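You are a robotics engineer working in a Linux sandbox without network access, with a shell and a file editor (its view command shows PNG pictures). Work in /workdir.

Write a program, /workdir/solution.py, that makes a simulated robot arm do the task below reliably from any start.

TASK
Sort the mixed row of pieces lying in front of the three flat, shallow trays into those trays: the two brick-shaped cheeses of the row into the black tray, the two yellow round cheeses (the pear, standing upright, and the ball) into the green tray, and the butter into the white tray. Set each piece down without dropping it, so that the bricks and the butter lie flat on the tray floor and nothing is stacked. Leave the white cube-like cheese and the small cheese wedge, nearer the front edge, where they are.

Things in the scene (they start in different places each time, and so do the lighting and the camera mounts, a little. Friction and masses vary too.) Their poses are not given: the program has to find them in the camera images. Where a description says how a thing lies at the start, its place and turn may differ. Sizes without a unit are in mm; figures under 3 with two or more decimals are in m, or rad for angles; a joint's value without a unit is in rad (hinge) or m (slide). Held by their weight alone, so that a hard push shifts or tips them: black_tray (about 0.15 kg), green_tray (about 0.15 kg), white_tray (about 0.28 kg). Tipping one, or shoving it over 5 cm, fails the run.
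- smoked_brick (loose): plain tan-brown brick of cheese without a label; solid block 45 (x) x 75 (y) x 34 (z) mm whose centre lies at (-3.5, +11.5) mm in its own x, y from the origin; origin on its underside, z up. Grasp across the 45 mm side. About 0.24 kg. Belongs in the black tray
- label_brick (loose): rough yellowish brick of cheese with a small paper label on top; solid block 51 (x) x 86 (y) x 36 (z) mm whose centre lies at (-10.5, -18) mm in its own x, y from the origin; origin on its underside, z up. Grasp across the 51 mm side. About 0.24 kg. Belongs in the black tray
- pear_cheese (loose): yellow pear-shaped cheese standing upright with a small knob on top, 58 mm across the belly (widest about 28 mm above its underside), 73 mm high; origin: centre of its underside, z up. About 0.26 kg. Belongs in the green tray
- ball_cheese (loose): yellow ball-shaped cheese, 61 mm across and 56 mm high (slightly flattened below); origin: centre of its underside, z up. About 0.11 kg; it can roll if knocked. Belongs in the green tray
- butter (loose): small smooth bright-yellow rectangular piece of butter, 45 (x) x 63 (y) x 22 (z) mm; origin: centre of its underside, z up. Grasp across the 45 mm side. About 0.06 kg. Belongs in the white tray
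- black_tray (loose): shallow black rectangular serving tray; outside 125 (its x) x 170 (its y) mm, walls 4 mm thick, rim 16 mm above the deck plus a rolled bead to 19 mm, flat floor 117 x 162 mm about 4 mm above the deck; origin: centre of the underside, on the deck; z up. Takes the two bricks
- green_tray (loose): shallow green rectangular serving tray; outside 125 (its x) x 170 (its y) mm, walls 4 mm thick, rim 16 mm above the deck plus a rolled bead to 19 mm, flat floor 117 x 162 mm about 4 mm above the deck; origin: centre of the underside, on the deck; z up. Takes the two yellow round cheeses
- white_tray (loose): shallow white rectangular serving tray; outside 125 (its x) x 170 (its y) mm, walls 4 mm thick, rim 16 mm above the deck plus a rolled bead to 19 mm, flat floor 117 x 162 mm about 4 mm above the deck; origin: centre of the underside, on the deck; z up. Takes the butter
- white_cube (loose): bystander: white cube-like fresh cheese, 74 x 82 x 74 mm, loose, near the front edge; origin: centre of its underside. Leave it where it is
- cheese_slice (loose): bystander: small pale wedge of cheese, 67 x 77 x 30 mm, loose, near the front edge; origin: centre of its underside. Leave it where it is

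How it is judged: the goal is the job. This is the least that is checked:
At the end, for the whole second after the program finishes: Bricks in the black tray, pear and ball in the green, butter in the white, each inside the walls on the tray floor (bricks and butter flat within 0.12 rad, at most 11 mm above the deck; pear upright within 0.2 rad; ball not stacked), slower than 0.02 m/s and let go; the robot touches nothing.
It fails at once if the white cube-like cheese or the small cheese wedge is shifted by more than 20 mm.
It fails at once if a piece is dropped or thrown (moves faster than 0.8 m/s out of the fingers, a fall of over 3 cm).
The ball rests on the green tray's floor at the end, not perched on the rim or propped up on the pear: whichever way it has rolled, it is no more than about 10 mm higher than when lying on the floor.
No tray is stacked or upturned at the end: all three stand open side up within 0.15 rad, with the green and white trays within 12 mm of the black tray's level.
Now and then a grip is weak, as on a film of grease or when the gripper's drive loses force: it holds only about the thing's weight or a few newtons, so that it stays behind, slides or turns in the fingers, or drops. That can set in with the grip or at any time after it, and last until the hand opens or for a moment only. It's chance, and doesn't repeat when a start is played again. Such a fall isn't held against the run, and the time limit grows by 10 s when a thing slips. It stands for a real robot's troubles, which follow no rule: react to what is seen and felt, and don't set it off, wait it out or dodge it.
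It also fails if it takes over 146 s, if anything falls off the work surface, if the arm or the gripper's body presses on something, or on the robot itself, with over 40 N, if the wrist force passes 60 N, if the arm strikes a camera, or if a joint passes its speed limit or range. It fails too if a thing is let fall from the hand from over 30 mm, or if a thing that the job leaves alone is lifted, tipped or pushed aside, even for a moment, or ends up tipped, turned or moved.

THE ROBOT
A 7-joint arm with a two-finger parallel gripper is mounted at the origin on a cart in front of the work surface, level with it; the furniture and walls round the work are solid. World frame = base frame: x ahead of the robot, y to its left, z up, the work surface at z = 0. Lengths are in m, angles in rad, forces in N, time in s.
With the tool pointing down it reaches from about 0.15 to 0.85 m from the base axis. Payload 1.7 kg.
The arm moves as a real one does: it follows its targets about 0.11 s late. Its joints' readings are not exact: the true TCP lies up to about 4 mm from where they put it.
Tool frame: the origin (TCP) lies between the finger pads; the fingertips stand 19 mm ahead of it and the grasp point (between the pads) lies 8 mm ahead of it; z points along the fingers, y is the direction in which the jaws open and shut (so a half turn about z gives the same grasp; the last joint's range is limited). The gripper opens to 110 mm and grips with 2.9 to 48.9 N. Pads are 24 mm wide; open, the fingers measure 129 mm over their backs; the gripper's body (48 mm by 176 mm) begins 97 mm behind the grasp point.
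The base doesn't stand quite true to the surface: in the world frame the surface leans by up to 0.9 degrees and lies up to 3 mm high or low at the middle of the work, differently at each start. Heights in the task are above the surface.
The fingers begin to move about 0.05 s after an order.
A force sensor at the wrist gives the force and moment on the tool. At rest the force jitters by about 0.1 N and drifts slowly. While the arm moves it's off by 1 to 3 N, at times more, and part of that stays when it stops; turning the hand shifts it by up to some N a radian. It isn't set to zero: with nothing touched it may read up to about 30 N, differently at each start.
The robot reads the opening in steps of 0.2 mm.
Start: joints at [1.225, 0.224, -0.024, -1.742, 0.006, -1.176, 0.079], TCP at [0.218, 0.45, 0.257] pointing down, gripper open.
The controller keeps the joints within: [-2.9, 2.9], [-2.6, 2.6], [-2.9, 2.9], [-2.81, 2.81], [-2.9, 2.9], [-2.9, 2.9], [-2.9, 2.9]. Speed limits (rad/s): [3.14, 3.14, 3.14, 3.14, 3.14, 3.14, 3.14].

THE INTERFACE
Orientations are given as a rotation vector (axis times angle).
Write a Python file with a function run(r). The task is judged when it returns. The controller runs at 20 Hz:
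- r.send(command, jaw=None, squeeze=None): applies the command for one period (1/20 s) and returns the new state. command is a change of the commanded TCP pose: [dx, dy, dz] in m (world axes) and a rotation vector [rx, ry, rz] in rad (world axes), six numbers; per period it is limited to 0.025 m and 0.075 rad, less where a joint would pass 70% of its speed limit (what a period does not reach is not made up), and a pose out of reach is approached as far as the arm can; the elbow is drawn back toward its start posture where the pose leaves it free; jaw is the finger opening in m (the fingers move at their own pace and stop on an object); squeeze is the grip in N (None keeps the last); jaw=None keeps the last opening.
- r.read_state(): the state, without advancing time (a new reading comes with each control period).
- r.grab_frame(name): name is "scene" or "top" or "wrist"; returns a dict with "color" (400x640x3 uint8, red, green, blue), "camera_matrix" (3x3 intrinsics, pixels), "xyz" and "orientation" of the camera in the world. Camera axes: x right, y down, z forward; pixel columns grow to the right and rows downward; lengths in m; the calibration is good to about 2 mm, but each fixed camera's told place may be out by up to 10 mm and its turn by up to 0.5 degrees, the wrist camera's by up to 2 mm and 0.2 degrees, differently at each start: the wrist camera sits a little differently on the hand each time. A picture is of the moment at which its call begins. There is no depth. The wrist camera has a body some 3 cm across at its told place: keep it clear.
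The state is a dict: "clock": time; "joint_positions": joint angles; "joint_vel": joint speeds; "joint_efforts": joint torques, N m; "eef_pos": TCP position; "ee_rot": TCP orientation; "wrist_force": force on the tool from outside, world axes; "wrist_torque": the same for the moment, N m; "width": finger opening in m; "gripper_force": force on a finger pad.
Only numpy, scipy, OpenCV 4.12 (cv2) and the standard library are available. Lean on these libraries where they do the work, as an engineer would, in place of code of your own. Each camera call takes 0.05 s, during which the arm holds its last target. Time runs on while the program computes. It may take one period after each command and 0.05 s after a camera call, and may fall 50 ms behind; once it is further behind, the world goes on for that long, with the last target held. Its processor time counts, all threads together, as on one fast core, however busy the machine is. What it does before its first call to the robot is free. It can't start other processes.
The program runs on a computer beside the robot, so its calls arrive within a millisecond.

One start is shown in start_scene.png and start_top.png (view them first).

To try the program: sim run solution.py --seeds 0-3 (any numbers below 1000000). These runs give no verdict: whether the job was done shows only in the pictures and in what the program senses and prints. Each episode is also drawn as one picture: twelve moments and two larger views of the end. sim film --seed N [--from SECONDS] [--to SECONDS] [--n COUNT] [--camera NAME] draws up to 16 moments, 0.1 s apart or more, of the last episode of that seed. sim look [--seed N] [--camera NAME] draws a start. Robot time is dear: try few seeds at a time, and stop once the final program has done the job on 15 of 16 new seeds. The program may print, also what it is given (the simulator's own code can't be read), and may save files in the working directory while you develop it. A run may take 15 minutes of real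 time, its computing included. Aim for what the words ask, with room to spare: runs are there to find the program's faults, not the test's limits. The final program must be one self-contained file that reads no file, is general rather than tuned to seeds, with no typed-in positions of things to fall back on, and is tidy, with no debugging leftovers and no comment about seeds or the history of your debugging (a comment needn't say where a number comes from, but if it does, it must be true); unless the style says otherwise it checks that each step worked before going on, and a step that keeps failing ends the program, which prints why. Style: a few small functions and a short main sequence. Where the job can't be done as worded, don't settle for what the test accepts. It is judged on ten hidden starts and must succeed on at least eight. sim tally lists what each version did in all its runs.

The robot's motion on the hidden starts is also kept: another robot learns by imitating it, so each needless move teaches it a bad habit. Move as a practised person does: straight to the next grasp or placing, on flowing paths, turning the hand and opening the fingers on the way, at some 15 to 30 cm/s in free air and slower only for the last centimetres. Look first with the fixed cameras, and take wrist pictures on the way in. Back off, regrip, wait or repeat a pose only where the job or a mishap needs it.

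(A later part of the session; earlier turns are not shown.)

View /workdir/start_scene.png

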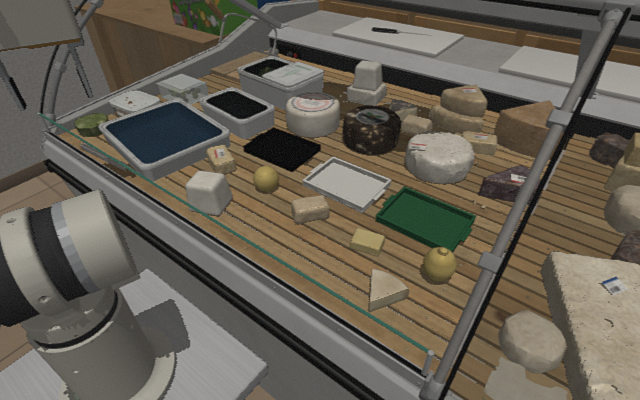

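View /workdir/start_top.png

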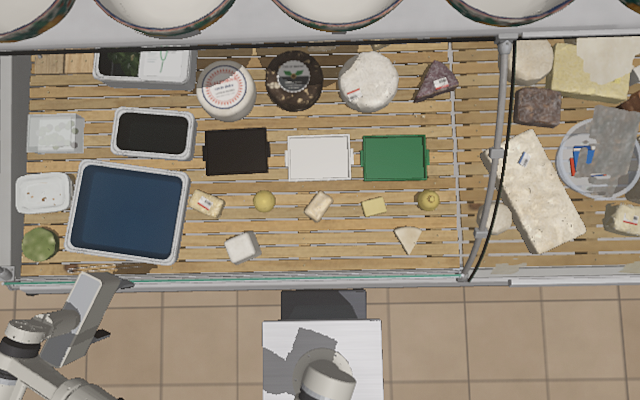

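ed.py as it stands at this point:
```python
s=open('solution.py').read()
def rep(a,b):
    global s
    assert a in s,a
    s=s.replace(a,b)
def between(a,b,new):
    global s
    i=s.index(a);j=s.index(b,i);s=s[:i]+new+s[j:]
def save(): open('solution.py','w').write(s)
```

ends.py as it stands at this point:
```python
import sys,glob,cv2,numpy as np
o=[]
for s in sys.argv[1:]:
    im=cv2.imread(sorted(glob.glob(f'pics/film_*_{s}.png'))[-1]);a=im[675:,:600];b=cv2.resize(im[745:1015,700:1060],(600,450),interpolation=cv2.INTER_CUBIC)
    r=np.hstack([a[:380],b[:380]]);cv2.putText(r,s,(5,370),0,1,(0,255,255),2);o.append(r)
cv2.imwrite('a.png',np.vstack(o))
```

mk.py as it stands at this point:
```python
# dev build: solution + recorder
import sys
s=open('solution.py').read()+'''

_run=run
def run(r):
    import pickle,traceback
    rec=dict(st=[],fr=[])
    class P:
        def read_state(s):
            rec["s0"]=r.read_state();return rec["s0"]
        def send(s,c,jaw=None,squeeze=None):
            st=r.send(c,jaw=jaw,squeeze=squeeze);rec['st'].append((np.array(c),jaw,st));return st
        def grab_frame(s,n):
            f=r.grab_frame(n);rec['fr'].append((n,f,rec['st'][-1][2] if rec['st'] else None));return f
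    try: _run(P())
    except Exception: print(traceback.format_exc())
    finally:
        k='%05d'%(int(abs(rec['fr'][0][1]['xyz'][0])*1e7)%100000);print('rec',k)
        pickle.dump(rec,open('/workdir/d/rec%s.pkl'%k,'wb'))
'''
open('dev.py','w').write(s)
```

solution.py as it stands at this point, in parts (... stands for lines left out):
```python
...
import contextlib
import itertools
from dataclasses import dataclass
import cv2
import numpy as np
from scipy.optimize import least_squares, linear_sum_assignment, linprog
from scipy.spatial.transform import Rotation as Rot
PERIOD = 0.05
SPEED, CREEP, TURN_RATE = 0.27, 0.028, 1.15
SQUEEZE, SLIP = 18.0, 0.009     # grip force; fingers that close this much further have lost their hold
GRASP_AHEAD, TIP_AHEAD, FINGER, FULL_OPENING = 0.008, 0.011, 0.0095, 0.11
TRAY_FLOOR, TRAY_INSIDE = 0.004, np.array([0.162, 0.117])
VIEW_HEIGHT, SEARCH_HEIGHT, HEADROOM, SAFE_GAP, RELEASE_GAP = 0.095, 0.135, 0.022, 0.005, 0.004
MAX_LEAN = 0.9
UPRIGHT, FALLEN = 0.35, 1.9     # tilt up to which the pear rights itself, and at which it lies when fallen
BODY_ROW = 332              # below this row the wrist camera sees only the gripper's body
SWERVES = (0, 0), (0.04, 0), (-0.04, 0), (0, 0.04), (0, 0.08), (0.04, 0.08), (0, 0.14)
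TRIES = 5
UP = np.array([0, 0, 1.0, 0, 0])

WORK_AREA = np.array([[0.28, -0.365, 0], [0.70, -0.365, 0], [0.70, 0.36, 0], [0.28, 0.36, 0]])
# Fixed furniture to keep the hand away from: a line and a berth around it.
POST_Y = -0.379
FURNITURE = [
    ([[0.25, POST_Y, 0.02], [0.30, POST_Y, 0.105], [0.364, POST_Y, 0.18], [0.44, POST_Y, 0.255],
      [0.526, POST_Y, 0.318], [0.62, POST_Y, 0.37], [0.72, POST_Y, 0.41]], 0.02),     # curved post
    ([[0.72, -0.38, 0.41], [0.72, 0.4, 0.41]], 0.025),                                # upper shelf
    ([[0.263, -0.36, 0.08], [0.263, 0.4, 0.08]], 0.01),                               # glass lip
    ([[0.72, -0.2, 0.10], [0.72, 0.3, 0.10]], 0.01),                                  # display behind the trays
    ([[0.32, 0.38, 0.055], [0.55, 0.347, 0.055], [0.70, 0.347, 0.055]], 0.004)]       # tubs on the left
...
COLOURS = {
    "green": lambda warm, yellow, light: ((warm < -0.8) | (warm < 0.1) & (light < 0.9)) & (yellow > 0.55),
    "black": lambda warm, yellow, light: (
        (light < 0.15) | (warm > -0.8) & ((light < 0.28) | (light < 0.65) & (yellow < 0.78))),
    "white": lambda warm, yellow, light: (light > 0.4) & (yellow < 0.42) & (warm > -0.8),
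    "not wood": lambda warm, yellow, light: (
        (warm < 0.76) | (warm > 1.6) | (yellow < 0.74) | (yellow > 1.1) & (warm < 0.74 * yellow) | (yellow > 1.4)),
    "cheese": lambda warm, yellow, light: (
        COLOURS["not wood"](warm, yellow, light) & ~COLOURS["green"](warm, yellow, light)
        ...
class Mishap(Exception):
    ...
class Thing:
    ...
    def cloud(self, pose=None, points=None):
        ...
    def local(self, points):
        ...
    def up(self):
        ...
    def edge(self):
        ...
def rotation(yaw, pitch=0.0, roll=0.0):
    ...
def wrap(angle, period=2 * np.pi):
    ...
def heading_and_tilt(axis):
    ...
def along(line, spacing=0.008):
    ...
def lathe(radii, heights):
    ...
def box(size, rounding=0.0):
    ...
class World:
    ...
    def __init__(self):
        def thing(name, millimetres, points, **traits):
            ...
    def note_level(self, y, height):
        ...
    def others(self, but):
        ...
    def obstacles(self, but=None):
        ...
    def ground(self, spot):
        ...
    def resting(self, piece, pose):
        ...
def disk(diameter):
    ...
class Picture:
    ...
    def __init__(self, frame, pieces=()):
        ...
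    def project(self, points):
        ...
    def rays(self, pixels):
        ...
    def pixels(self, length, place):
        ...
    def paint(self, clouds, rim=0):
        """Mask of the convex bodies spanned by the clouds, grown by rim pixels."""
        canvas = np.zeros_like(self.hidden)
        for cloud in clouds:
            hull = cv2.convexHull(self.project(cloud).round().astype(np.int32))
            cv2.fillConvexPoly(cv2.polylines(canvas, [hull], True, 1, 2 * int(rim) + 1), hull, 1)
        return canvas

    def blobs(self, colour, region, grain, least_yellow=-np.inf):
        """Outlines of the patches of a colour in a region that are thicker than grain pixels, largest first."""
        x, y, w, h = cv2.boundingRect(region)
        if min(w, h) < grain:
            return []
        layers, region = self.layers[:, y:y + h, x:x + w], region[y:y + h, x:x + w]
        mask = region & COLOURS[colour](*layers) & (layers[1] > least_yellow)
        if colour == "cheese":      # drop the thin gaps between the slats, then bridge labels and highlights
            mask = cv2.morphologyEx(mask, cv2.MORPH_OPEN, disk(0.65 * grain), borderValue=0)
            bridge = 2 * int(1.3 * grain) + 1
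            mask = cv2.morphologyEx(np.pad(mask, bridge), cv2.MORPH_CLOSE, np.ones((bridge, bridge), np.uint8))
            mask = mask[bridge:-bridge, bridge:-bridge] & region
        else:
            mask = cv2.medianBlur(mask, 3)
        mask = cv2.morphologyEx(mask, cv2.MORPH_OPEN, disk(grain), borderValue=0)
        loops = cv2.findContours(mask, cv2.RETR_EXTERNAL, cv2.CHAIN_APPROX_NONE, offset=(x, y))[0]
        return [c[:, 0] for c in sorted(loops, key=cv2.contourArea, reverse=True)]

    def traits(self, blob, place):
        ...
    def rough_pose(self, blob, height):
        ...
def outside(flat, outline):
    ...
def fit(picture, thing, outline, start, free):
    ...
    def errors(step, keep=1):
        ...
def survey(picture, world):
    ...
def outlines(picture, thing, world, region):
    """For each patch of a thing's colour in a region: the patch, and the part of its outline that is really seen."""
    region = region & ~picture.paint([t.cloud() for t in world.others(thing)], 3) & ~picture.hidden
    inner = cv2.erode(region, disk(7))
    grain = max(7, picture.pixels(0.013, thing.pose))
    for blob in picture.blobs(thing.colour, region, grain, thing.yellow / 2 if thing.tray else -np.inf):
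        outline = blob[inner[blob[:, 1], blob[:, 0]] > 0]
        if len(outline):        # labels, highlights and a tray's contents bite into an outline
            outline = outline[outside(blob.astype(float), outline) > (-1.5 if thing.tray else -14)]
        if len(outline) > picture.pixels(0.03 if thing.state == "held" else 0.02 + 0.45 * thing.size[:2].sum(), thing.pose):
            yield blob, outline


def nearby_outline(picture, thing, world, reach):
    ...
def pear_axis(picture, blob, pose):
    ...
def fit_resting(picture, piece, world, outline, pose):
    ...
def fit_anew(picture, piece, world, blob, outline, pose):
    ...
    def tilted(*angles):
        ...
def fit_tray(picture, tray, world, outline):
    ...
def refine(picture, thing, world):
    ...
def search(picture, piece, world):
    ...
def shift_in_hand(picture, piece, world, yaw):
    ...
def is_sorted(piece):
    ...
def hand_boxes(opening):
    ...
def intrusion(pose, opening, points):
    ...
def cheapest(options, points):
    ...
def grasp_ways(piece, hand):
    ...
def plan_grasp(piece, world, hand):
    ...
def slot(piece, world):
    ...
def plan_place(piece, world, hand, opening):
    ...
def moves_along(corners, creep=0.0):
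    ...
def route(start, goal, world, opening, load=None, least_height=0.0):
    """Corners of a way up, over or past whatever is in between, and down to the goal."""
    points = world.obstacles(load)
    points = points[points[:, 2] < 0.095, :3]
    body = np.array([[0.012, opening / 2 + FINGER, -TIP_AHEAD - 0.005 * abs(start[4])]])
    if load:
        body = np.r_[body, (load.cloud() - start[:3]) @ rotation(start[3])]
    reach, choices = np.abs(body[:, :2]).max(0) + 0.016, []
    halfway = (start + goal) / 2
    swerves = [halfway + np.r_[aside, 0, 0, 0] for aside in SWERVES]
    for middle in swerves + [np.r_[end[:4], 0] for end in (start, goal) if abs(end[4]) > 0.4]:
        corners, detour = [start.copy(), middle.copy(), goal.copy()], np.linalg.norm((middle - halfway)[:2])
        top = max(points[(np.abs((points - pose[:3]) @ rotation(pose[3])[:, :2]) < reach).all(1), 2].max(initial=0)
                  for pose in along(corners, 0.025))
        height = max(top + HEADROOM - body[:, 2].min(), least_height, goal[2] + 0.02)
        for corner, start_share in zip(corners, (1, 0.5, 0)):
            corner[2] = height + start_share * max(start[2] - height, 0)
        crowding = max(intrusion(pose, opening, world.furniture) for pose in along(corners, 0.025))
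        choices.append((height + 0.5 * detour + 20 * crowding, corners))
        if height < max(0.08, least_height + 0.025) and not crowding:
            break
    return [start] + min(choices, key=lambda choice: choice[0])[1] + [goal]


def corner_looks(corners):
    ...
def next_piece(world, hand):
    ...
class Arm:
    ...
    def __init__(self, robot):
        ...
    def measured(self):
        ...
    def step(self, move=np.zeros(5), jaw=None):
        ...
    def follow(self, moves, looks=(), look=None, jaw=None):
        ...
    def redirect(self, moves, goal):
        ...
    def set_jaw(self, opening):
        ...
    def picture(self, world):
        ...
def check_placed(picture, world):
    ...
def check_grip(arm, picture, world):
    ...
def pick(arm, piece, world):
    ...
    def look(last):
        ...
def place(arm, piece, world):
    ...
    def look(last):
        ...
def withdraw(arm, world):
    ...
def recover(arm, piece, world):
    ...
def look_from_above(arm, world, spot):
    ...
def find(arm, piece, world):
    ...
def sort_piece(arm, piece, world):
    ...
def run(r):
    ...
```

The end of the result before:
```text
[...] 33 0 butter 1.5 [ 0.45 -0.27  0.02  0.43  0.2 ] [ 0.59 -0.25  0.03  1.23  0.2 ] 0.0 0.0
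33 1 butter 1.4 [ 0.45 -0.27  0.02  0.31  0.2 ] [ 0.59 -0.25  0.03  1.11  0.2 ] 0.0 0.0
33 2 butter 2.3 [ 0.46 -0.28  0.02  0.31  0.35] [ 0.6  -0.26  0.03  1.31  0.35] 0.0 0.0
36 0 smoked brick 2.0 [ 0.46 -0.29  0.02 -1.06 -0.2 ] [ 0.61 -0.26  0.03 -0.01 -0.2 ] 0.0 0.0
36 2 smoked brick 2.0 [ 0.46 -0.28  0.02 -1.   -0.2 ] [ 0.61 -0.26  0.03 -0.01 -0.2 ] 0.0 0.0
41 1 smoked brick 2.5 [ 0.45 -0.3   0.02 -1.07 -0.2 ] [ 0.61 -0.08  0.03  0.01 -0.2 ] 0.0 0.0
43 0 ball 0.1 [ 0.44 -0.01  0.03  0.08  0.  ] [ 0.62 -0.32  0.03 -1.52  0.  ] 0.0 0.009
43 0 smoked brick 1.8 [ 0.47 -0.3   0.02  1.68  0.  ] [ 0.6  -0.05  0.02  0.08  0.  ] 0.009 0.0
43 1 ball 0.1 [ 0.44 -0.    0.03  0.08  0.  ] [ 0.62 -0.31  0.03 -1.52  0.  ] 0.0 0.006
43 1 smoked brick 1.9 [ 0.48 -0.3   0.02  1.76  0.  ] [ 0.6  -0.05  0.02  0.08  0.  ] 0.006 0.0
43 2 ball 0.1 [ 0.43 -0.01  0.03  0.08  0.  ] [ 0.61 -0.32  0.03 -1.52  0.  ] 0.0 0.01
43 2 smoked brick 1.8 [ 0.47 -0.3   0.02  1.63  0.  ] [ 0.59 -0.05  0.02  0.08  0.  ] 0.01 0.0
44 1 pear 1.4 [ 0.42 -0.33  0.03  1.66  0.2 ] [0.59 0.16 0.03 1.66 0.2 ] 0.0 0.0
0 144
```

```bash
cd /workdir && cp src.py solution.py && python3 - <<'E'
from ed import *
rep(", (0.04, 0.08), (0, 0.14)\n","\n")
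rep("for pose in along(corners, 0.025))\n        choices","for pose in along(corners, 0.03))\n        choices")
save()
E
cp solution.py src.py; grep -v '#DEV' src.py > solution.py; diff v14.py solution.py; sim run solution.py --seeds 210,300-304 | grep -v drawn; python3 ends.py 210 300 301; cp a.png b.png; python3 ends.py 302 303 304
```

View /workdir/b.png

View /workdir/a.png

```text
24a25
> SWERVES = (0, 0), (0.04, 0), (-0.04, 0), (0, 0.04), (0, 0.08)
130c131,132
<         pear = lathe([12, 18, 23.5, 27.5, 29.3, 28.5, 25.5, 20.5, 15, 11, 6], np.array([0, 5, 11, 19, 28, 37, 46, 54, 60, 65, 72]) - 28)
---
>         pear = lathe([12, 18, 23.5, 27.5, 29.3, 28.5, 25.5, 20.5, 15, 11, 6],
>                      np.array([0, 5, 11, 19, 28, 37, 46, 54, 60, 65, 72]) - 28)
149c151,152
<             lambda line: np.r_[(np.polyval(line * usual, ys) - heights) / 0.0025, line], self.level / usual, loss="soft_l1", ftol=1e-3).x
---
>             lambda line: np.r_[(np.polyval(line * usual, ys) - heights) / 0.0025, line],
>             self.level / usual, loss="soft_l1", ftol=1e-3).x
473,474c476,478
<     if tilt < 0.15:
<         return [(yaw, lean, cost + 6 * abs(lean)) for yaw, cost in sides for lean in (0, 0.2, -0.2, 0.35, -0.35)]
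---
>     if tilt < 0.15:             # a brick is laid with the camera facing the shelf, where the hand cannot lean forward
>         leans = (0, -0.2, -0.35) if "brick" in piece.name else (0, 0.2, -0.2, 0.35, -0.35)
>         return [(yaw, lean, cost + 6 * abs(lean)) for yaw, cost in sides for lean in leans]
478,479c482,484
<     return [(wrap(heading + (way < 0) * np.pi), way * lean, 3 * max(lean, tilt - lean))
<             for way in (1, -1) for lean in np.arange(0, MAX_LEAN + 0.01, 0.15)] + [(yaw, 0, cost + 5 + 3 * tilt) for yaw, cost in sides]
---
>     righting = [(wrap(heading + (way < 0) * np.pi), way * lean, 3 * max(lean, tilt - lean))
>                 for way in (1, -1) for lean in np.arange(0, MAX_LEAN + 0.01, 0.15)]
>     return righting + [(yaw, 0, cost + 5 + 3 * tilt) for yaw, cost in sides]
543c548
<     swerves = [halfway + np.r_[aside, 0, 0, 0] for aside in ((0, 0), (0.04, 0), (-0.04, 0), (0, 0.04), (0, 0.08))]
---
>     swerves = [halfway + np.r_[aside, 0, 0, 0] for aside in SWERVES]
seed 210: ran (31.85 s)
  peaks (forces smoothed over 0.04 s; joint_speed as a share of its limit): {'wrist_N': 18.59, 'joint_speed': 0.47}
  printed:
    All five pieces are in their trays.
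seed 300: ran (29.32 s, 0.07 s of it while the program computed)
  peaks (forces smoothed over 0.04 s; joint_speed as a share of its limit): {'wrist_N': 14.78, 'joint_speed': 0.49}
  printed:
    All five pieces are in their trays.
seed 301: ran (59.4 s)
  peaks (forces smoothed over 0.04 s; joint_speed as a share of its limit): {'wrist_N': 20.89, 'joint_speed': 0.3}
  printed:
    smoked brick: it is not seen standing properly in its tray.
    smoked brick: it is not to be seen.
    smoked brick: it is not to be seen.
    smoked brick: it is not to be seen.
    butter: it slipped out of the fingers.
    All five pieces are in their trays.
seed 302: ran (28.72 s, 0.07 s of it while the program computed)
  peaks (forces smoothed over 0.04 s; joint_speed as a share of its limit): {'wrist_N': 17.52, 'joint_speed': 0.4}
  printed:
    All five pieces are in their trays.
seed 303: ran (31.28 s, 0.08 s of it while the program computed)
  peaks (forces smoothed over 0.04 s; joint_speed as a share of its limit): {'wrist_N': 18.14, 'joint_speed': 0.41}
  printed:
    All five pieces are in their trays.
seed 304: ran (29.6 s)
  peaks (forces smoothed over 0.04 s; joint_speed as a share of its limit): {'wrist_N': 19.91, 'joint_speed': 0.38}
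  printed:
    All five pieces are in their trays.
6 run
```

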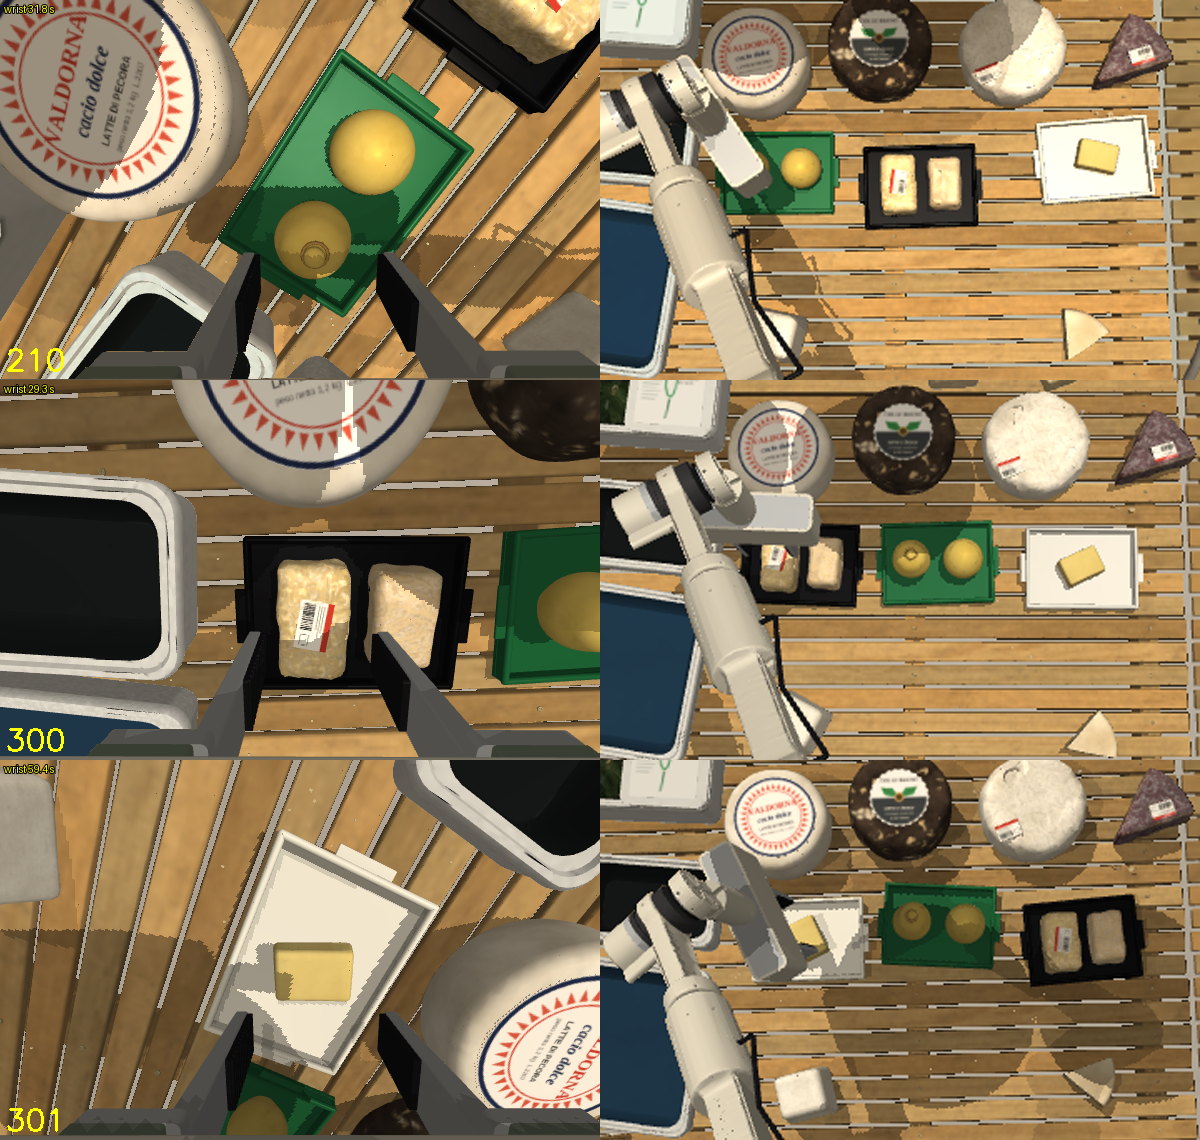

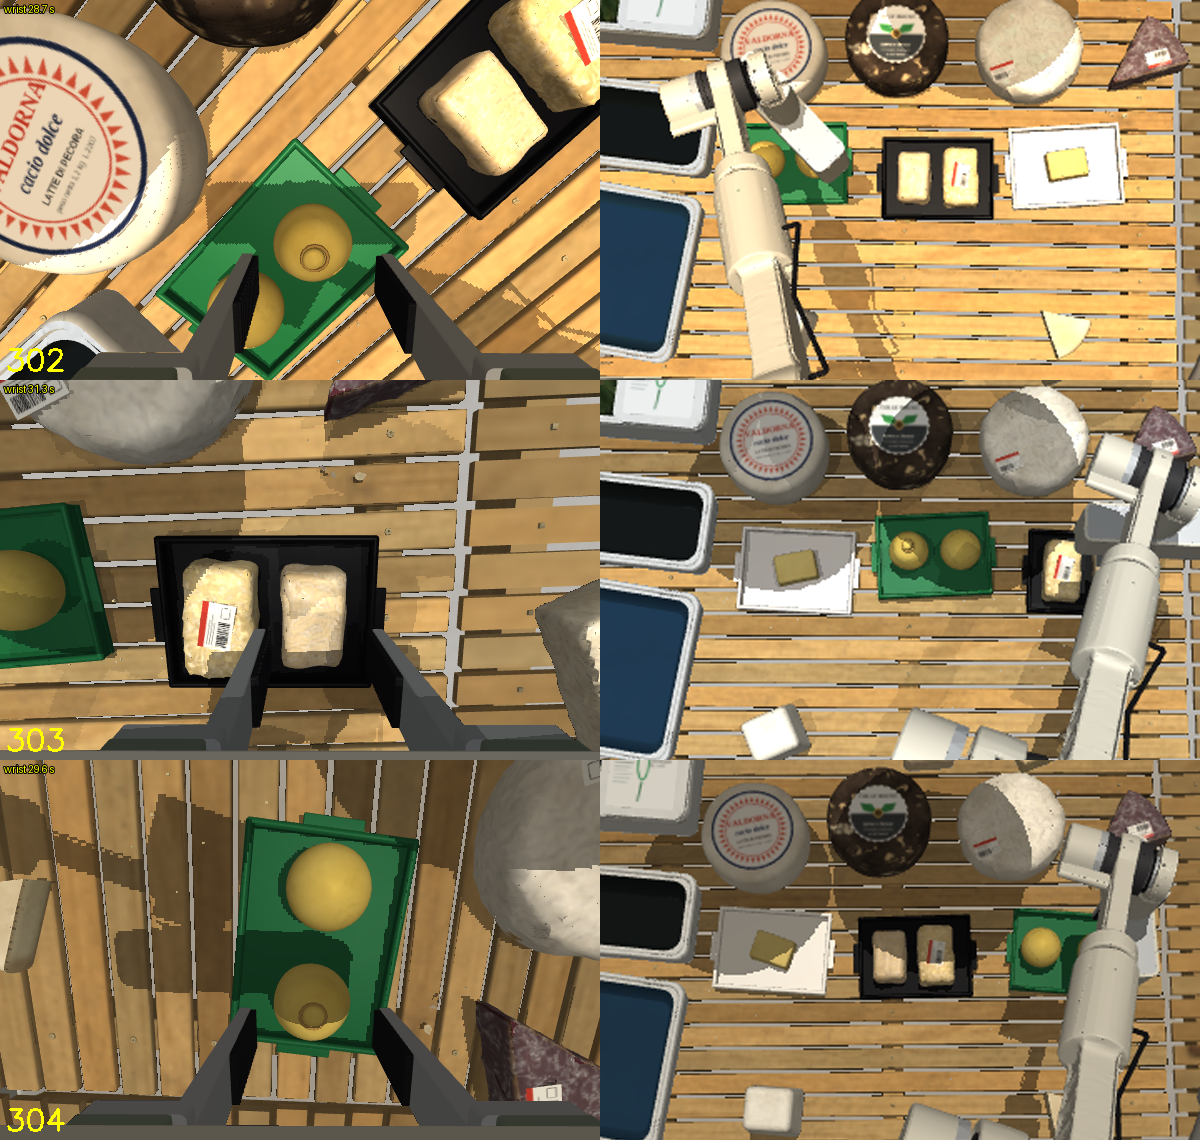

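```bash
cd /workdir && cp solution.py v15.py && cp src.py solution.py && python3 mk.py && sim run dev.py --seeds 301,206 | grep -a "seed\|rec \|brick\|search" | cut -c1-140; cat snap.py ut.py
```

```text
seed 301: ran (52.2 s)
    smoked brick lying [ 0.469 -0.039  0.018  0.845  0.     0.   ] 5.85
       refine smoked brick lying 185 [472.4 -38.7  15.3] [0.86 0.   0.  ] 0.82
    label brick lying [0.472 0.147 0.02  1.542 0.    0.   ] 10.95
       refine smoked brick placed 211 [ 595.4 -250.5   20.9] [0.06 0.   0.  ] 2.69
    smoked brick: it is not seen standing properly in its tray.
      check smoked brick lost
       refine label brick lying 279 [473.2 151.4  15.5] [1.52 0.   0.  ] 1.07
    label brick: it shifted in the fingers.
    smoked brick lost [ 0.595 -0.25   0.018  0.072 -0.001 -0.   ] 15.25
       search smoked brick 239 [ 591.7 -247.9   21. ] [0.07 0.   0.  ] 2.83 0.16
    label brick lost [ 0.479  0.135  0.037  1.451 -0.     0.   ] 17.7
       search label brick 253 [476.3 151.4  15.6] [1.52 0.   0.  ] 1.0 0.23
       refine label brick lying 272 [475.8 150.4  15.6] [1.53 0.   0.  ] 0.92
       refine label brick placed 174 [ 591.5 -184.7   28.7] [0.1  0.   1.57] 1.71
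    label brick: it is not seen standing properly in its tray.
      check label brick lost
    label brick lost [ 0.592 -0.185  0.029  0.102  0.     1.571] 30.0
       search label brick 205 [ 586.3 -162.6   21.3] [0.01 0.   0.  ] 4.36 0.12
       search label brick 60 [ 580.9 -187.9   21.4] [0.06 0.   0.  ] 0.27 0.15
       search label brick 202 [ 586.6 -175.2   21.4] [1.65 0.   0.  ] 4.74 0.11
    label brick: it is not to be seen.
    label brick lost [ 0.581 -0.188  0.021  0.065  0.     0.   ] 37.65
       search label brick 169 [ 597.4 -164.6   20.7] [-0.04  0.    0.  ] 4.16 0.13
       search label brick 59 [ 581.3 -188.1   20.8] [0.07 0.   0.  ] 0.24 0.15
       search label brick 209 [ 585.9 -167.1   20.7] [0.18 0.   0.  ] 4.79 0.12
    label brick: it is not to be seen.
    label brick lost [ 0.581 -0.188  0.021  0.065  0.     0.   ] 44.3
       search label brick 198 [ 599.3 -164.4   20. ] [-0.04  0.    0.  ] 3.97 0.14
       search label brick 60 [ 581.1 -188.1   20.1] [0.06 0.   0.  ] 0.27 0.15
       search label brick 194 [ 586.8 -170.7   19.7] [0.1 0.  0. ] 4.78 0.11
    label brick: it is not to be seen.
    label brick lost [ 0.581 -0.188  0.02   0.065  0.     0.   ] 50.9
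    Stopped: the label brick failed 5 times, for the reasons above.
    rec 10225
seed 206: ran (30.7 s)
    label brick lying [0.457 0.014 0.02  1.799 0.    0.   ] 17.05
       refine label brick lying 219 [457.5  15.4  19.5] [1.68 0.   0.  ] 0.98
    smoked brick lying [ 0.474 -0.137  0.018  1.836  0.     0.   ] 22.7
       refine label brick placed 287 [626.2  23.2  23.6] [0.01 0.   0.  ] 2.17
      check label brick sorted
       refine smoked brick lying 244 [ 477.7 -145.8   18.7] [1.89 0.   0.  ] 1.06
       refine smoked brick placed 279 [620.  -48.3  22.3] [-3.12  0.    0.  ] 0.95
      check smoked brick sorted
    rec 98111
seed 206 drawn, picture: /workdir/pics/film_60_206.png
seed 301 drawn, picture: /workdir/pics/film_60_301.png
import pickle,sys,io,contextlib,numpy as np,solution as S,os
for k in sys.argv[1:]:
    rec=pickle.load(open(f'd/rec{k}.pkl','rb'));st=iter(rec['st']);fr=iter(rec['fr']);out=[];cur={}
    class P:
        def read_state(s): return rec['s0']
        def send(s,*a,**k): return next(st)[2]
        def grab_frame(s,n): cur['f']=next(fr);return cur['f'][1]
    old={n:getattr(S,n) for n in('refine','search','shift_in_hand')}
    def wrapf(n):
        def f(p,t,w,*a):
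            out.append((n,cur['f'],t.name,{u.name:(u.pose.copy(),u.state,u.seen_close,u.mishaps) for u in w.trays+w.cheeses},a));return old[n](p,t,w,*a)
        return f
    for n in old: setattr(S,n,wrapf(n))
    try:
        with contextlib.redirect_stdout(io.StringIO()): S.run(P())
    except StopIteration: print('diverged')
    for n in old: setattr(S,n,old[n])
    pickle.dump(out,open(f'd/snap{k}.pkl','wb'));print(k,len(out))
import pickle,sys,glob,numpy as np,cv2,solution as S,time
cv2.setNumThreads(1)
def load(c):
    n,(cam,f,s),name,snap,a=c;w=S.World();T={t.name:t for t in w.trays+w.cheeses}
    for k,t in T.items(): t.pose,t.state,t.seen_close,t.mishaps=snap[k][0].copy(),*snap[k][1:]
    if cam=='top': p=S.Picture(f)
    else:
        arm=S.Arm.__new__(S.Arm);arm.state=s;arm.robot=type('R',(),{'grab_frame':lambda s,n:f})();p=arm.picture(w)
    return p,T[name],w,f
res=[]
for k in sorted(glob.glob('d/snap*.pkl')):
    for c in pickle.load(open(k,'rb')):
        if not eval(sys.argv[1]): continue
        p,t,w,f=load(c);im=f['color'][...,::-1].copy();m=S.COLOURS[t.colour](*p.layers);im[m]=im[m]*.7+np.array([76,0,0]);t0=time.process_time()
        b,o=S.nearby_outline(p,t,w,.025 if t.state!='held' else .012)
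        if b is None: continue
        pose,e=S.fit(p,t,o,t.pose,[2] if t.state=='held' else [0,1,3] if t.tray else [0,1,2,3]);dt=time.process_time()-t0
        cv2.polylines(im,[cv2.convexHull((p.project(t.cloud(pose))*16).astype('i'))],True,(255,255,0),shift=4);im[o[:,1],o[:,0]]=(0,0,255)
        ctr=np.clip(p.project(t.pose[None,:3])[0],[150,120],[490,250]);im=cv2.getRectSubPix(im,(320,260),tuple(ctr))
        cv2.putText(im,'%s %.1f dz%.0f n%d'%(k[6:11],e,1000*(pose[2]-t.pose[2]),len(o)),(3,14),0,.5,(0,255,255));res.append((e+(abs(pose[2]-t.pose[2])*200 if t.state=='held' else 0),im,dt))
print(len(res),np.percentile([r[0] for r in res],[50,75,90,97]).round(2),np.mean([r[2] for r in res]))
o=[r[1] for r in sorted(res,key=lambda r:-r[0])[:24]];o+=[o[0]*0]*(-len(o)%6);cv2.imwrite(sys.argv[2],np.vstack([np.hstack(o[i:i+6]) for i in range(0,len(o),6)]))
```

```bash
cd /workdir && python3 snap.py 10225 98111; python3 ut.py "k[6:11] in ('10225','98111') and 'brick' in c[2] and c[3][c[2]][1] in ('placed','lost')" b.png
```

View /workdir/b.png

```text
10225 66
98111 52
15 [2.83 3.24 3.64 3.89] 0.010502055466666663
```

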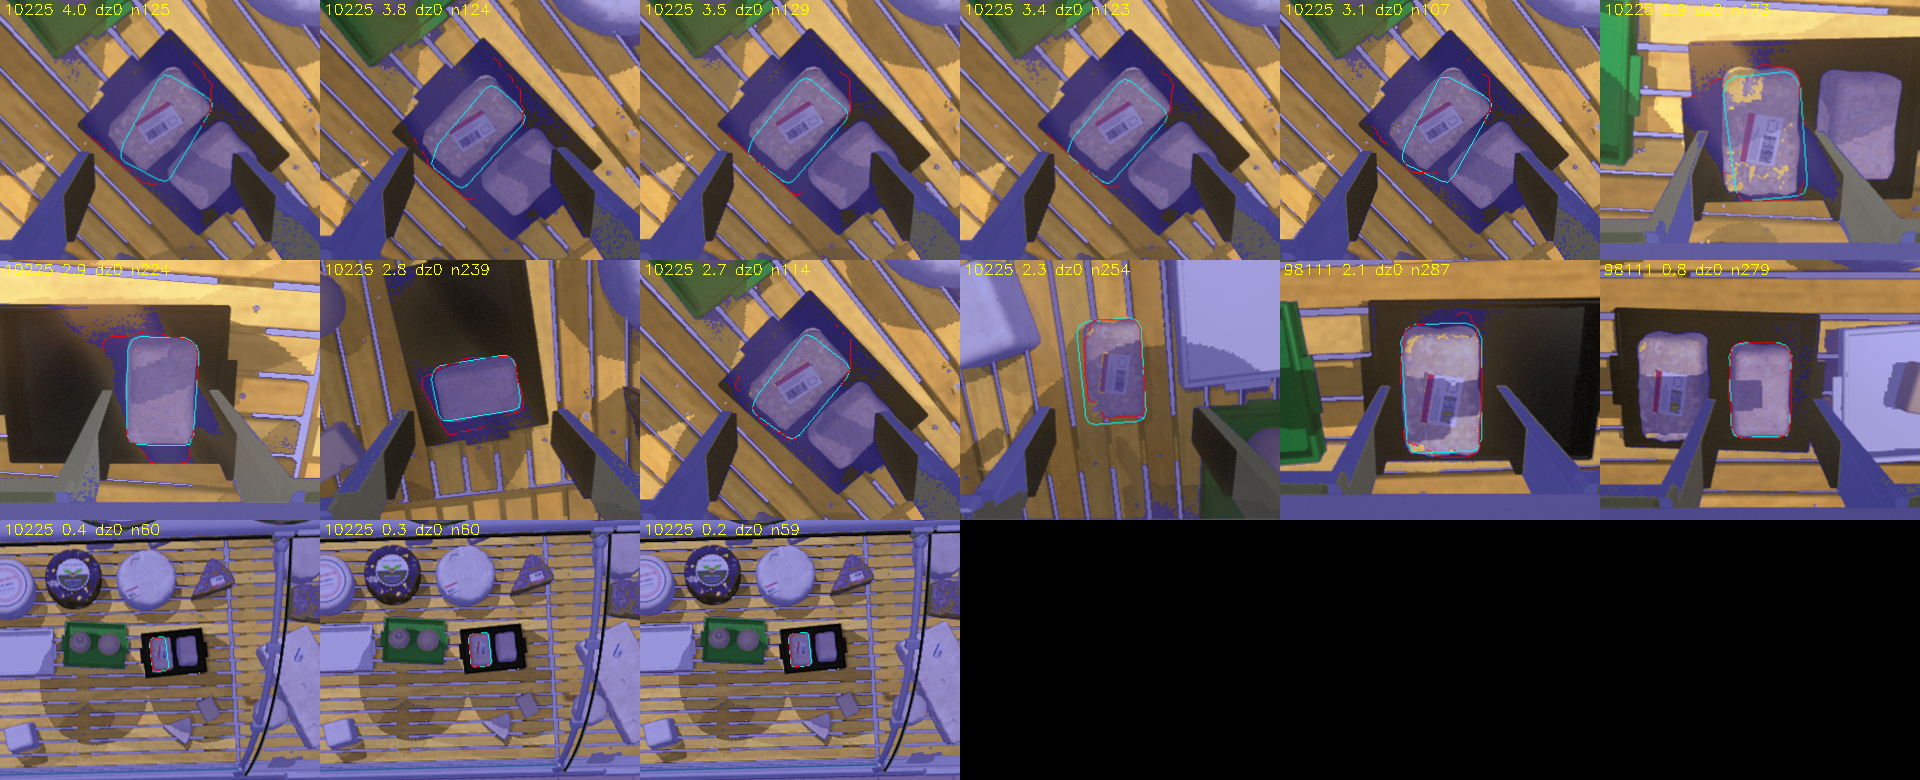

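```bash
cd /workdir && python3 snap.py 30757 38653 13376 98578 61469 2>&1 | tail -8; cat > t11.py <<'E'
import sys;sys.argv=['','False','x'];exec(open('ut.py').read().split('res=[]')[0])
for k in sorted(glob.glob('d/snap*.pkl')):
    for c in pickle.load(open(k,'rb')):
        if 'brick' not in c[2] or c[3][c[2]][1] not in('placed',) and not(k[6:11]=='10225' and c[3][c[2]][1]=='lost'): continue
        p,t,w,f=load(c);vis=p.hidden==0
        if np.linalg.norm((t.pose-t.tray.pose)[:2])>.06: continue
        b=(cv2.erode(p.paint([t.cloud()]),S.disk(11))>0)&vis
        tr=(cv2.erode(p.paint([t.tray.cloud()]),S.disk(11))>p.paint([u.cloud() for u in w.pieces],8))&vis
        if b.sum()<50: continue
        m=S.COLOURS['cheese'](*p.layers);g=f['color'][...,1]
        sh=tr&m
        q=lambda a,m,ps:np.percentile(a[m],ps).round(2) if m.sum()>20 else None
        print(k[6:11],c[2][:3],'brick L',q(p.layers[2],b,[5,20,50]),'G',q(g,b,[5,20]),'Y',q(p.layers[1],b,[10,50]),'W',q(p.layers[0],b,[50]),'| tray G',q(g,tr,[50,95]),'sheen %.2f'%(sh.sum()/tr.sum()),q(p.layers[2],sh,[50,95]),q(p.layers[1],sh,[50]),q(p.layers[0],sh,[50]))
E
python3 t11.py
```

```text
30757 58
38653 52
13376 52
98578 52
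61469 87
10225 smo brick L [0.72 0.79 0.86] G [134. 146.] Y [0.54 0.62] W [0.66] | tray G [45. 91.] sheen 0.08 [0.42 0.51] [0.69] [1.09]
10225 smo brick L [0.78 0.86 0.89] G [108. 119.] Y [0.53 0.6 ] W [0.63] | tray G [37. 52.] sheen 0.06 [0.39 0.45] [0.67] [0.83]
10225 lab brick L [0.75 0.87 0.96] G [132. 158.] Y [0.27 0.72] W [0.69] | tray G [ 58. 112.] sheen 0.14 [0.54 0.58] [0.68] [0.97]
10225 lab brick L [0.72 0.98 1.09] G [ 86. 125.] Y [0.26 0.69] W [0.59] | tray G [ 61. 120.] sheen 0.84 [0.54 0.95] [0.66] [0.74]
10225 lab brick L [0.64 0.81 0.96] G [ 59.85 112.4 ] Y [0.13 0.65] W [0.63] | tray G None sheen 0.00 None None None
10225 lab brick L [0.54 0.83 1.07] G [ 71.7 113. ] Y [0.27 0.67] W [0.61] | tray G [56. 86.] sheen 0.80 [0.47 0.73] [0.65] [0.78]
10225 lab brick L [0.53 0.82 1.07] G [ 68. 107.] Y [0.27 0.69] W [0.62] | tray G [55. 83.] sheen 0.82 [0.45 0.68] [0.66] [0.77]
10225 lab brick L [0.71 0.9  0.99] G [ 83. 127.] Y [0.12 0.64] W [0.63] | tray G None sheen 0.00 None None None
10225 lab brick L [0.53 0.85 1.07] G [ 71.  117.6] Y [0.26 0.68] W [0.61] | tray G [56. 86.] sheen 0.84 [0.46 0.73] [0.64] [0.75]
10225 lab brick L [0.54 0.84 1.07] G [ 69. 114.] Y [0.27 0.69] W [0.61] | tray G [55. 83.] sheen 0.81 [0.47 0.7 ] [0.67] [0.78]
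10225 lab brick L [0.71 0.9  0.99] G [ 83. 126.] Y [0.12 0.64] W [0.62] | tray G None sheen 0.00 None None None
10225 lab brick L [0.54 0.86 1.07] G [ 72. 121.] Y [0.27 0.67] W [0.61] | tray G [56. 87.] sheen 0.82 [0.46 0.73] [0.64] [0.75]
12335 smo brick L [0.79 0.85 0.9 ] G [135. 145.] Y [0.32 0.49] W [0.47] | tray G [29. 61.] sheen 0.00 None None None
12335 lab brick L [0.61 0.86 1.01] G [ 84. 137.] Y [0.1  0.61] W [0.4] | tray G [17. 57.] sheen 0.00 None None None
13376 smo brick L [0.91 1.16 1.33] G [130. 176.] Y [0.49 0.57] W [0.59] | tray G [24. 34.] sheen 0.00 None None None
13376 lab brick L [0.92 1.25 1.47] G [139. 199.] Y [0.13 0.64] W [0.29] | tray G [15. 33.] sheen 0.00 None None None
21173 smo brick L [0.71 0.84 1.46] G [ 93. 110.] Y [0.47 0.57] W [0.52] | tray G [ 41. 122.] sheen 0.02 [0.78 1.19] [0.51] [0.55]
21173 lab brick L [0.8  0.89 1.54] G [102. 116.] Y [0.15 0.67] W [0.4] | tray G [34. 68.] sheen 0.01 [0.38 0.41] [0.57] [0.67]
30757 smo brick L [0.68 0.73 0.77] G [109. 117.] Y [0.42 0.53] W [0.51] | tray G [20. 33.] sheen 0.00 None None None
30757 lab brick L [0.53 0.75 0.9 ] G [ 76. 121.] Y [0.13 0.66] W [0.45] | tray G [17. 33.] sheen 0.00 None None None
31635 smo brick L [0.86 1.18 1.31] G [142. 197.] Y [0.42 0.53] W [0.4] | tray G [12. 22.] sheen 0.00 None None None
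31635 lab brick L [0.91 1.17 1.33] G [130. 178.] Y [0.11 0.7 ] W [0.48] | tray G [ 9. 20.] sheen 0.00 None None None
38653 lab brick L [0.49 0.72 0.79] G [ 76. 118.] Y [0.17 0.68] W [0.54] | tray G [20. 31.] sheen 0.00 None None None
38653 smo brick L [0.61 0.73 0.78] G [101. 121.] Y [0.46 0.54] W [0.59] | tray G [13.   37.85] sheen 0.00 None None None
43245 lab brick L [0.66 0.86 1.02] G [106. 142.] Y [0.17 0.64] W [0.4] | tray G [42. 65.] sheen 0.00 None None None
43245 smo brick L [0.77 0.85 0.92] G [116. 127.] Y [0.43 0.54] W [0.51] | tray G [41. 62.] sheen 0.00 None None None
61469 lab brick L [0.81 0.88 0.93] G [112. 122.] Y [0.66 0.76] W [0.64] | tray G [ 9. 20.] sheen 0.00 None None None
61469 lab brick L [0.67 0.73 0.84] G [107. 118.] Y [0.63 0.76] W [0.65] | tray G [36. 47.] sheen 0.00 [0.43 0.49] [0.72] [0.58]
61469 smo brick L [0.76 0.85 0.9 ] G [108. 121.] Y [0.52 0.6 ] W [0.6] | tray G [ 9. 22.] sheen 0.00 None None None
76359 smo brick L [0.6  0.79 0.82] G [ 91. 117.] Y [0.45 0.53] W [0.52] | tray G [32. 60.] sheen 0.01 [0.39 0.41] [0.52] [0.72]
76510 smo brick L [0.68 0.72 0.75] G [116. 123.] Y [0.42 0.53] W [0.53] | tray G [37. 64.] sheen 0.00 None None None
76510 lab brick L [0.67 0.9  0.98] G [104.25 157.  ] Y [0.15 0.66] W [0.5] | tray G [36. 78.] sheen 0.01 [0.65 1.15] [0.63] [0.56]
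90905 smo brick L [0.81 0.88 0.92] G [149. 161.] Y [0.35 0.54] W [0.56] | tray G [43. 72.] sheen 0.00 None None None
90905 lab brick L [0.68 0.87 0.95] G [ 96. 135.] Y [0.21 0.68] W [0.52] | tray G [14. 61.] sheen 0.00 None None None
98111 lab brick L [0.68 0.9  1.2 ] G [ 92. 127.] Y [0.24 0.73] W [0.53] | tray G [36. 51.] sheen 0.04 [0.38 0.4 ] [0.59] [0.81]
98111 smo brick L [0.86 0.93 1.36] G [115. 124.] Y [0.5  0.58] W [0.6] | tray G [44. 52.] sheen 0.06 [0.38 0.46] [0.48] [0.51]
98578 smo brick L [0.58 0.7  0.77] G [104. 125.] Y [0.42 0.52] W [0.57] | tray G [16. 27.] sheen 0.00 None None None
98578 lab brick L [0.61 0.77 0.95] G [119. 154.] Y [0.05 0.6 ] W [0.59] | tray G [17. 32.] sheen 0.00 None None None
```

```bash
cd /workdir && python3 - <<'E'
from ed import *
rep('''    def blobs(self, colour, region, grain, least_yellow=-np.inf):''','''    def dull_floor(self, tray):
        """Mask of the darker of the two kinds of pixel within a tray: its floor, whose sheen can have a cheese's colour."""
        within = self.paint([tray.cloud()], 3) > self.hidden
        light = (100 * self.layers[2][within].clip(0.2, 0.9)).astype(np.uint8)
        if len(light):
            within[within] = light <= cv2.threshold(light, 0, 1, cv2.THRESH_OTSU)[0]
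        return within

    def blobs(self, colour, region, grain, least_yellow=-np.inf):''')
rep('''    grain = max(7, picture.pixels(0.013, thing.pose))
''','''    grain = max(7, picture.pixels(0.013, thing.pose))
    if "brick" in thing.name:
        region = region & ~picture.dull_floor(thing.tray)
''')
save()
E
cat > t12.py <<'E'
import sys;sys.argv=['','False','x'];exec(open('ut.py').read().split('res=[]')[0])
D=S.Picture.dull_floor;R=[]
for k in sorted(glob.glob('d/snap*.pkl')):
    for c in pickle.load(open(k,'rb')):
        if 'brick' not in c[2]: continue
        r=[]
        for fn in (lambda s,t:s.hidden<0,D):
            S.Picture.dull_floor=fn
            p,t,w,f=load(c);b,o=S.nearby_outline(p,t,w,.016 if t.state!='held' else .012)
            if b is None: r+=[9,0,0,0];continue
            pose,e=S.fit(p,t,o,t.pose,[2] if t.state=='held' else [0,1,3]);r+=[e,*(1000*(pose-t.pose)[:3])]
        if abs(r[0]-r[4])>.25 or np.abs(np.subtract(r[1:4],r[5:])).max()>1.5: print(k[6:11],c[1][0],c[2][:3],t.state,np.round(r,1))
        R.append(r)
R=np.array(R);print(len(R),np.percentile(R[:,[0,4]],[50,90,95],axis=0))
E
python3 t12.py;python3 ut.py "k[6:11] in ('10225','98111') and 'brick' in c[2] and c[3][c[2]][1] in ('placed','lost')" b.png
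```

View /workdir/b.png

```text
10225 wrist smo held [ 1.7  0.   0.  -0.   1.2  0.   0.   0.3]
10225 wrist smo placed [ 2.8 -0.4 -0.8  0.   0.9  0.1  0.   0. ]
10225 wrist smo lost [ 2.8 -3.5  2.7  0.   0.9 -1.7  1.3  0. ]
10225 wrist lab held [ 2.4  0.   0.  -0.4  1.6  0.   0.  -1.1]
10225 wrist lab placed [ 3.2 -3.3 -3.3  0.   1.3 -0.   0.   0. ]
10225 wrist lab lost [ 3.8 -2.   6.4  0.   2.7 -2.   6.   0. ]
10225 top lab lost [  0.3 -12.4   3.2   0.    0.4 -11.6   1.1   0. ]
10225 wrist lab lost [ 2.7 -3.2  3.4  0.   0.7  6.7 10.4  0. ]
10225 wrist lab lost [ 9.   0.   0.   0.   0.9  6.6 10.3  0. ]
10225 top lab lost [ 0.2  0.3 -0.1  0.   0.3  1.3 -2.1  0. ]
10225 wrist lab lost [ 2.4 -2.9  0.3  0.   0.8  6.2 10.3  0. ]
10225 wrist lab lost [ 1.8  1.4  2.1  0.   1.   6.1 10.4  0. ]
10225 top lab lost [ 0.3 -0.3  0.1  0.   0.3  1.  -2.   0. ]
10225 wrist lab lost [ 2.6 -3.8  1.2  0.   0.8  6.3 10.2  0. ]
12335 wrist lab held [ 1.6  0.   0.  -1.4  2.   0.   0.  -1.9]
12335 wrist lab held [ 1.8  0.   0.  -1.6  3.   0.   0.  -2.6]
12335 wrist lab placed [ 0.7  0.1  0.8  0.   1.  -0.6  0.8  0. ]
13376 wrist lab held [  2.    0.    0.   -2.3   3.7   0.    0.  -27.6]
21173 wrist lab held [2.1 0.  0.  0.2 1.7 0.  0.  0.9]
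21173 wrist lab placed [ 1.9  1.9  0.4  0.   1.1  0.8 -0.2  0. ]
21173 wrist lab lost [ 1.7  2.8  0.7  0.   0.8  1.2 -0.   0. ]
21173 wrist lab lost [  1.4   6.6  -9.4   0.    0.6   5.3 -10.1   0. ]
21173 wrist lab lost [  1.5   6.5  -9.4   0.    0.7   5.2 -10.1   0. ]
21173 wrist lab lost [  1.6   6.9  -9.7   0.    0.5   5.5 -10.3   0. ]
21173 wrist lab lost [  1.6   6.8  -9.5   0.    0.6   5.3 -10.4   0. ]
21173 wrist lab lost [  1.5   6.8  -9.4   0.    0.5   5.5 -10.3   0. ]
21173 wrist lab lost [  1.6   6.7  -9.6   0.    0.6   5.2 -10.3   0. ]
21173 wrist lab lost [  1.5   6.8  -9.    0.    0.6   5.3 -10.    0. ]
30757 wrist smo placed [ 0.8 -0.4  0.3  0.   1.4 -0.5 -0.   0. ]
30757 wrist lab held [ 1.6  0.   0.  -0.1  3.1  0.   0.   1.7]
30757 wrist lab placed [ 1.1  1.  -1.   0.   0.8  0.3 -0.8  0. ]
31635 wrist lab held [ 1.5  0.   0.  -2.5  1.1  0.   0.  -1.5]
38653 wrist lab held [ 2.8  0.   0.   0.3  3.1  0.   0.  -2. ]
38653 wrist smo placed [ 0.9 -0.1 -0.9  0.   1.8  0.  -1.   0. ]
43245 wrist lab held [1.6 0.  0.  0.5 2.  0.  0.  0.6]
43245 wrist lab held [ 1.8  0.   0.  -0.3  2.4  0.   0.  -0.1]
43245 wrist smo held [ 2.7  0.   0.  -1.9  2.4  0.   0.  -1.9]
61469 wrist lab held [ 1.5  0.   0.  -1.5  1.2  0.   0.  -2.5]
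61469 wrist smo placed [ 1.1  0.4  0.5  0.   1.3 -0.   0.7  0. ]
76359 wrist smo held [2.7 0.  0.  2.6 2.7 0.  0.  4.2]
76510 wrist smo held [1.7 0.  0.  4.  2.2 0.  0.  6. ]
76510 wrist smo placed [ 0.6 -0.4 -1.1  0.   0.9 -0.6 -1.2  0. ]
76510 wrist lab held [ 2.4  0.   0.  19.1  2.5  0.   0.  17.4]
76510 wrist lab held [ 2.3  0.   0.  12.   1.7  0.   0.  15.1]
90905 wrist smo held [ 2.2  0.   0.  -4.4  2.5  0.   0.  -4.1]
90905 wrist lab held [ 0.8  0.   0.  -1.7  1.3  0.   0.  -1.4]
98111 wrist lab held [ 2.   0.   0.  -1.   2.3  0.   0.  -0.7]
98111 wrist lab placed [ 2.1  2.2 -1.6  0.   1.8 -6.9 -0.7  0. ]
98111 wrist smo held [ 1.   0.   0.  -2.4  1.3  0.   0.  -2.4]
98578 wrist lab placed [1.1 0.1 2.5 0.  2.  1.5 2.5 0. ]
226 [[1.53789967 1.34178425]
 [3.72235886 3.59317181]
 [9.         9.        ]]
15 [0.85 1.12 2.11 2.94] 0.016367209133333352
```

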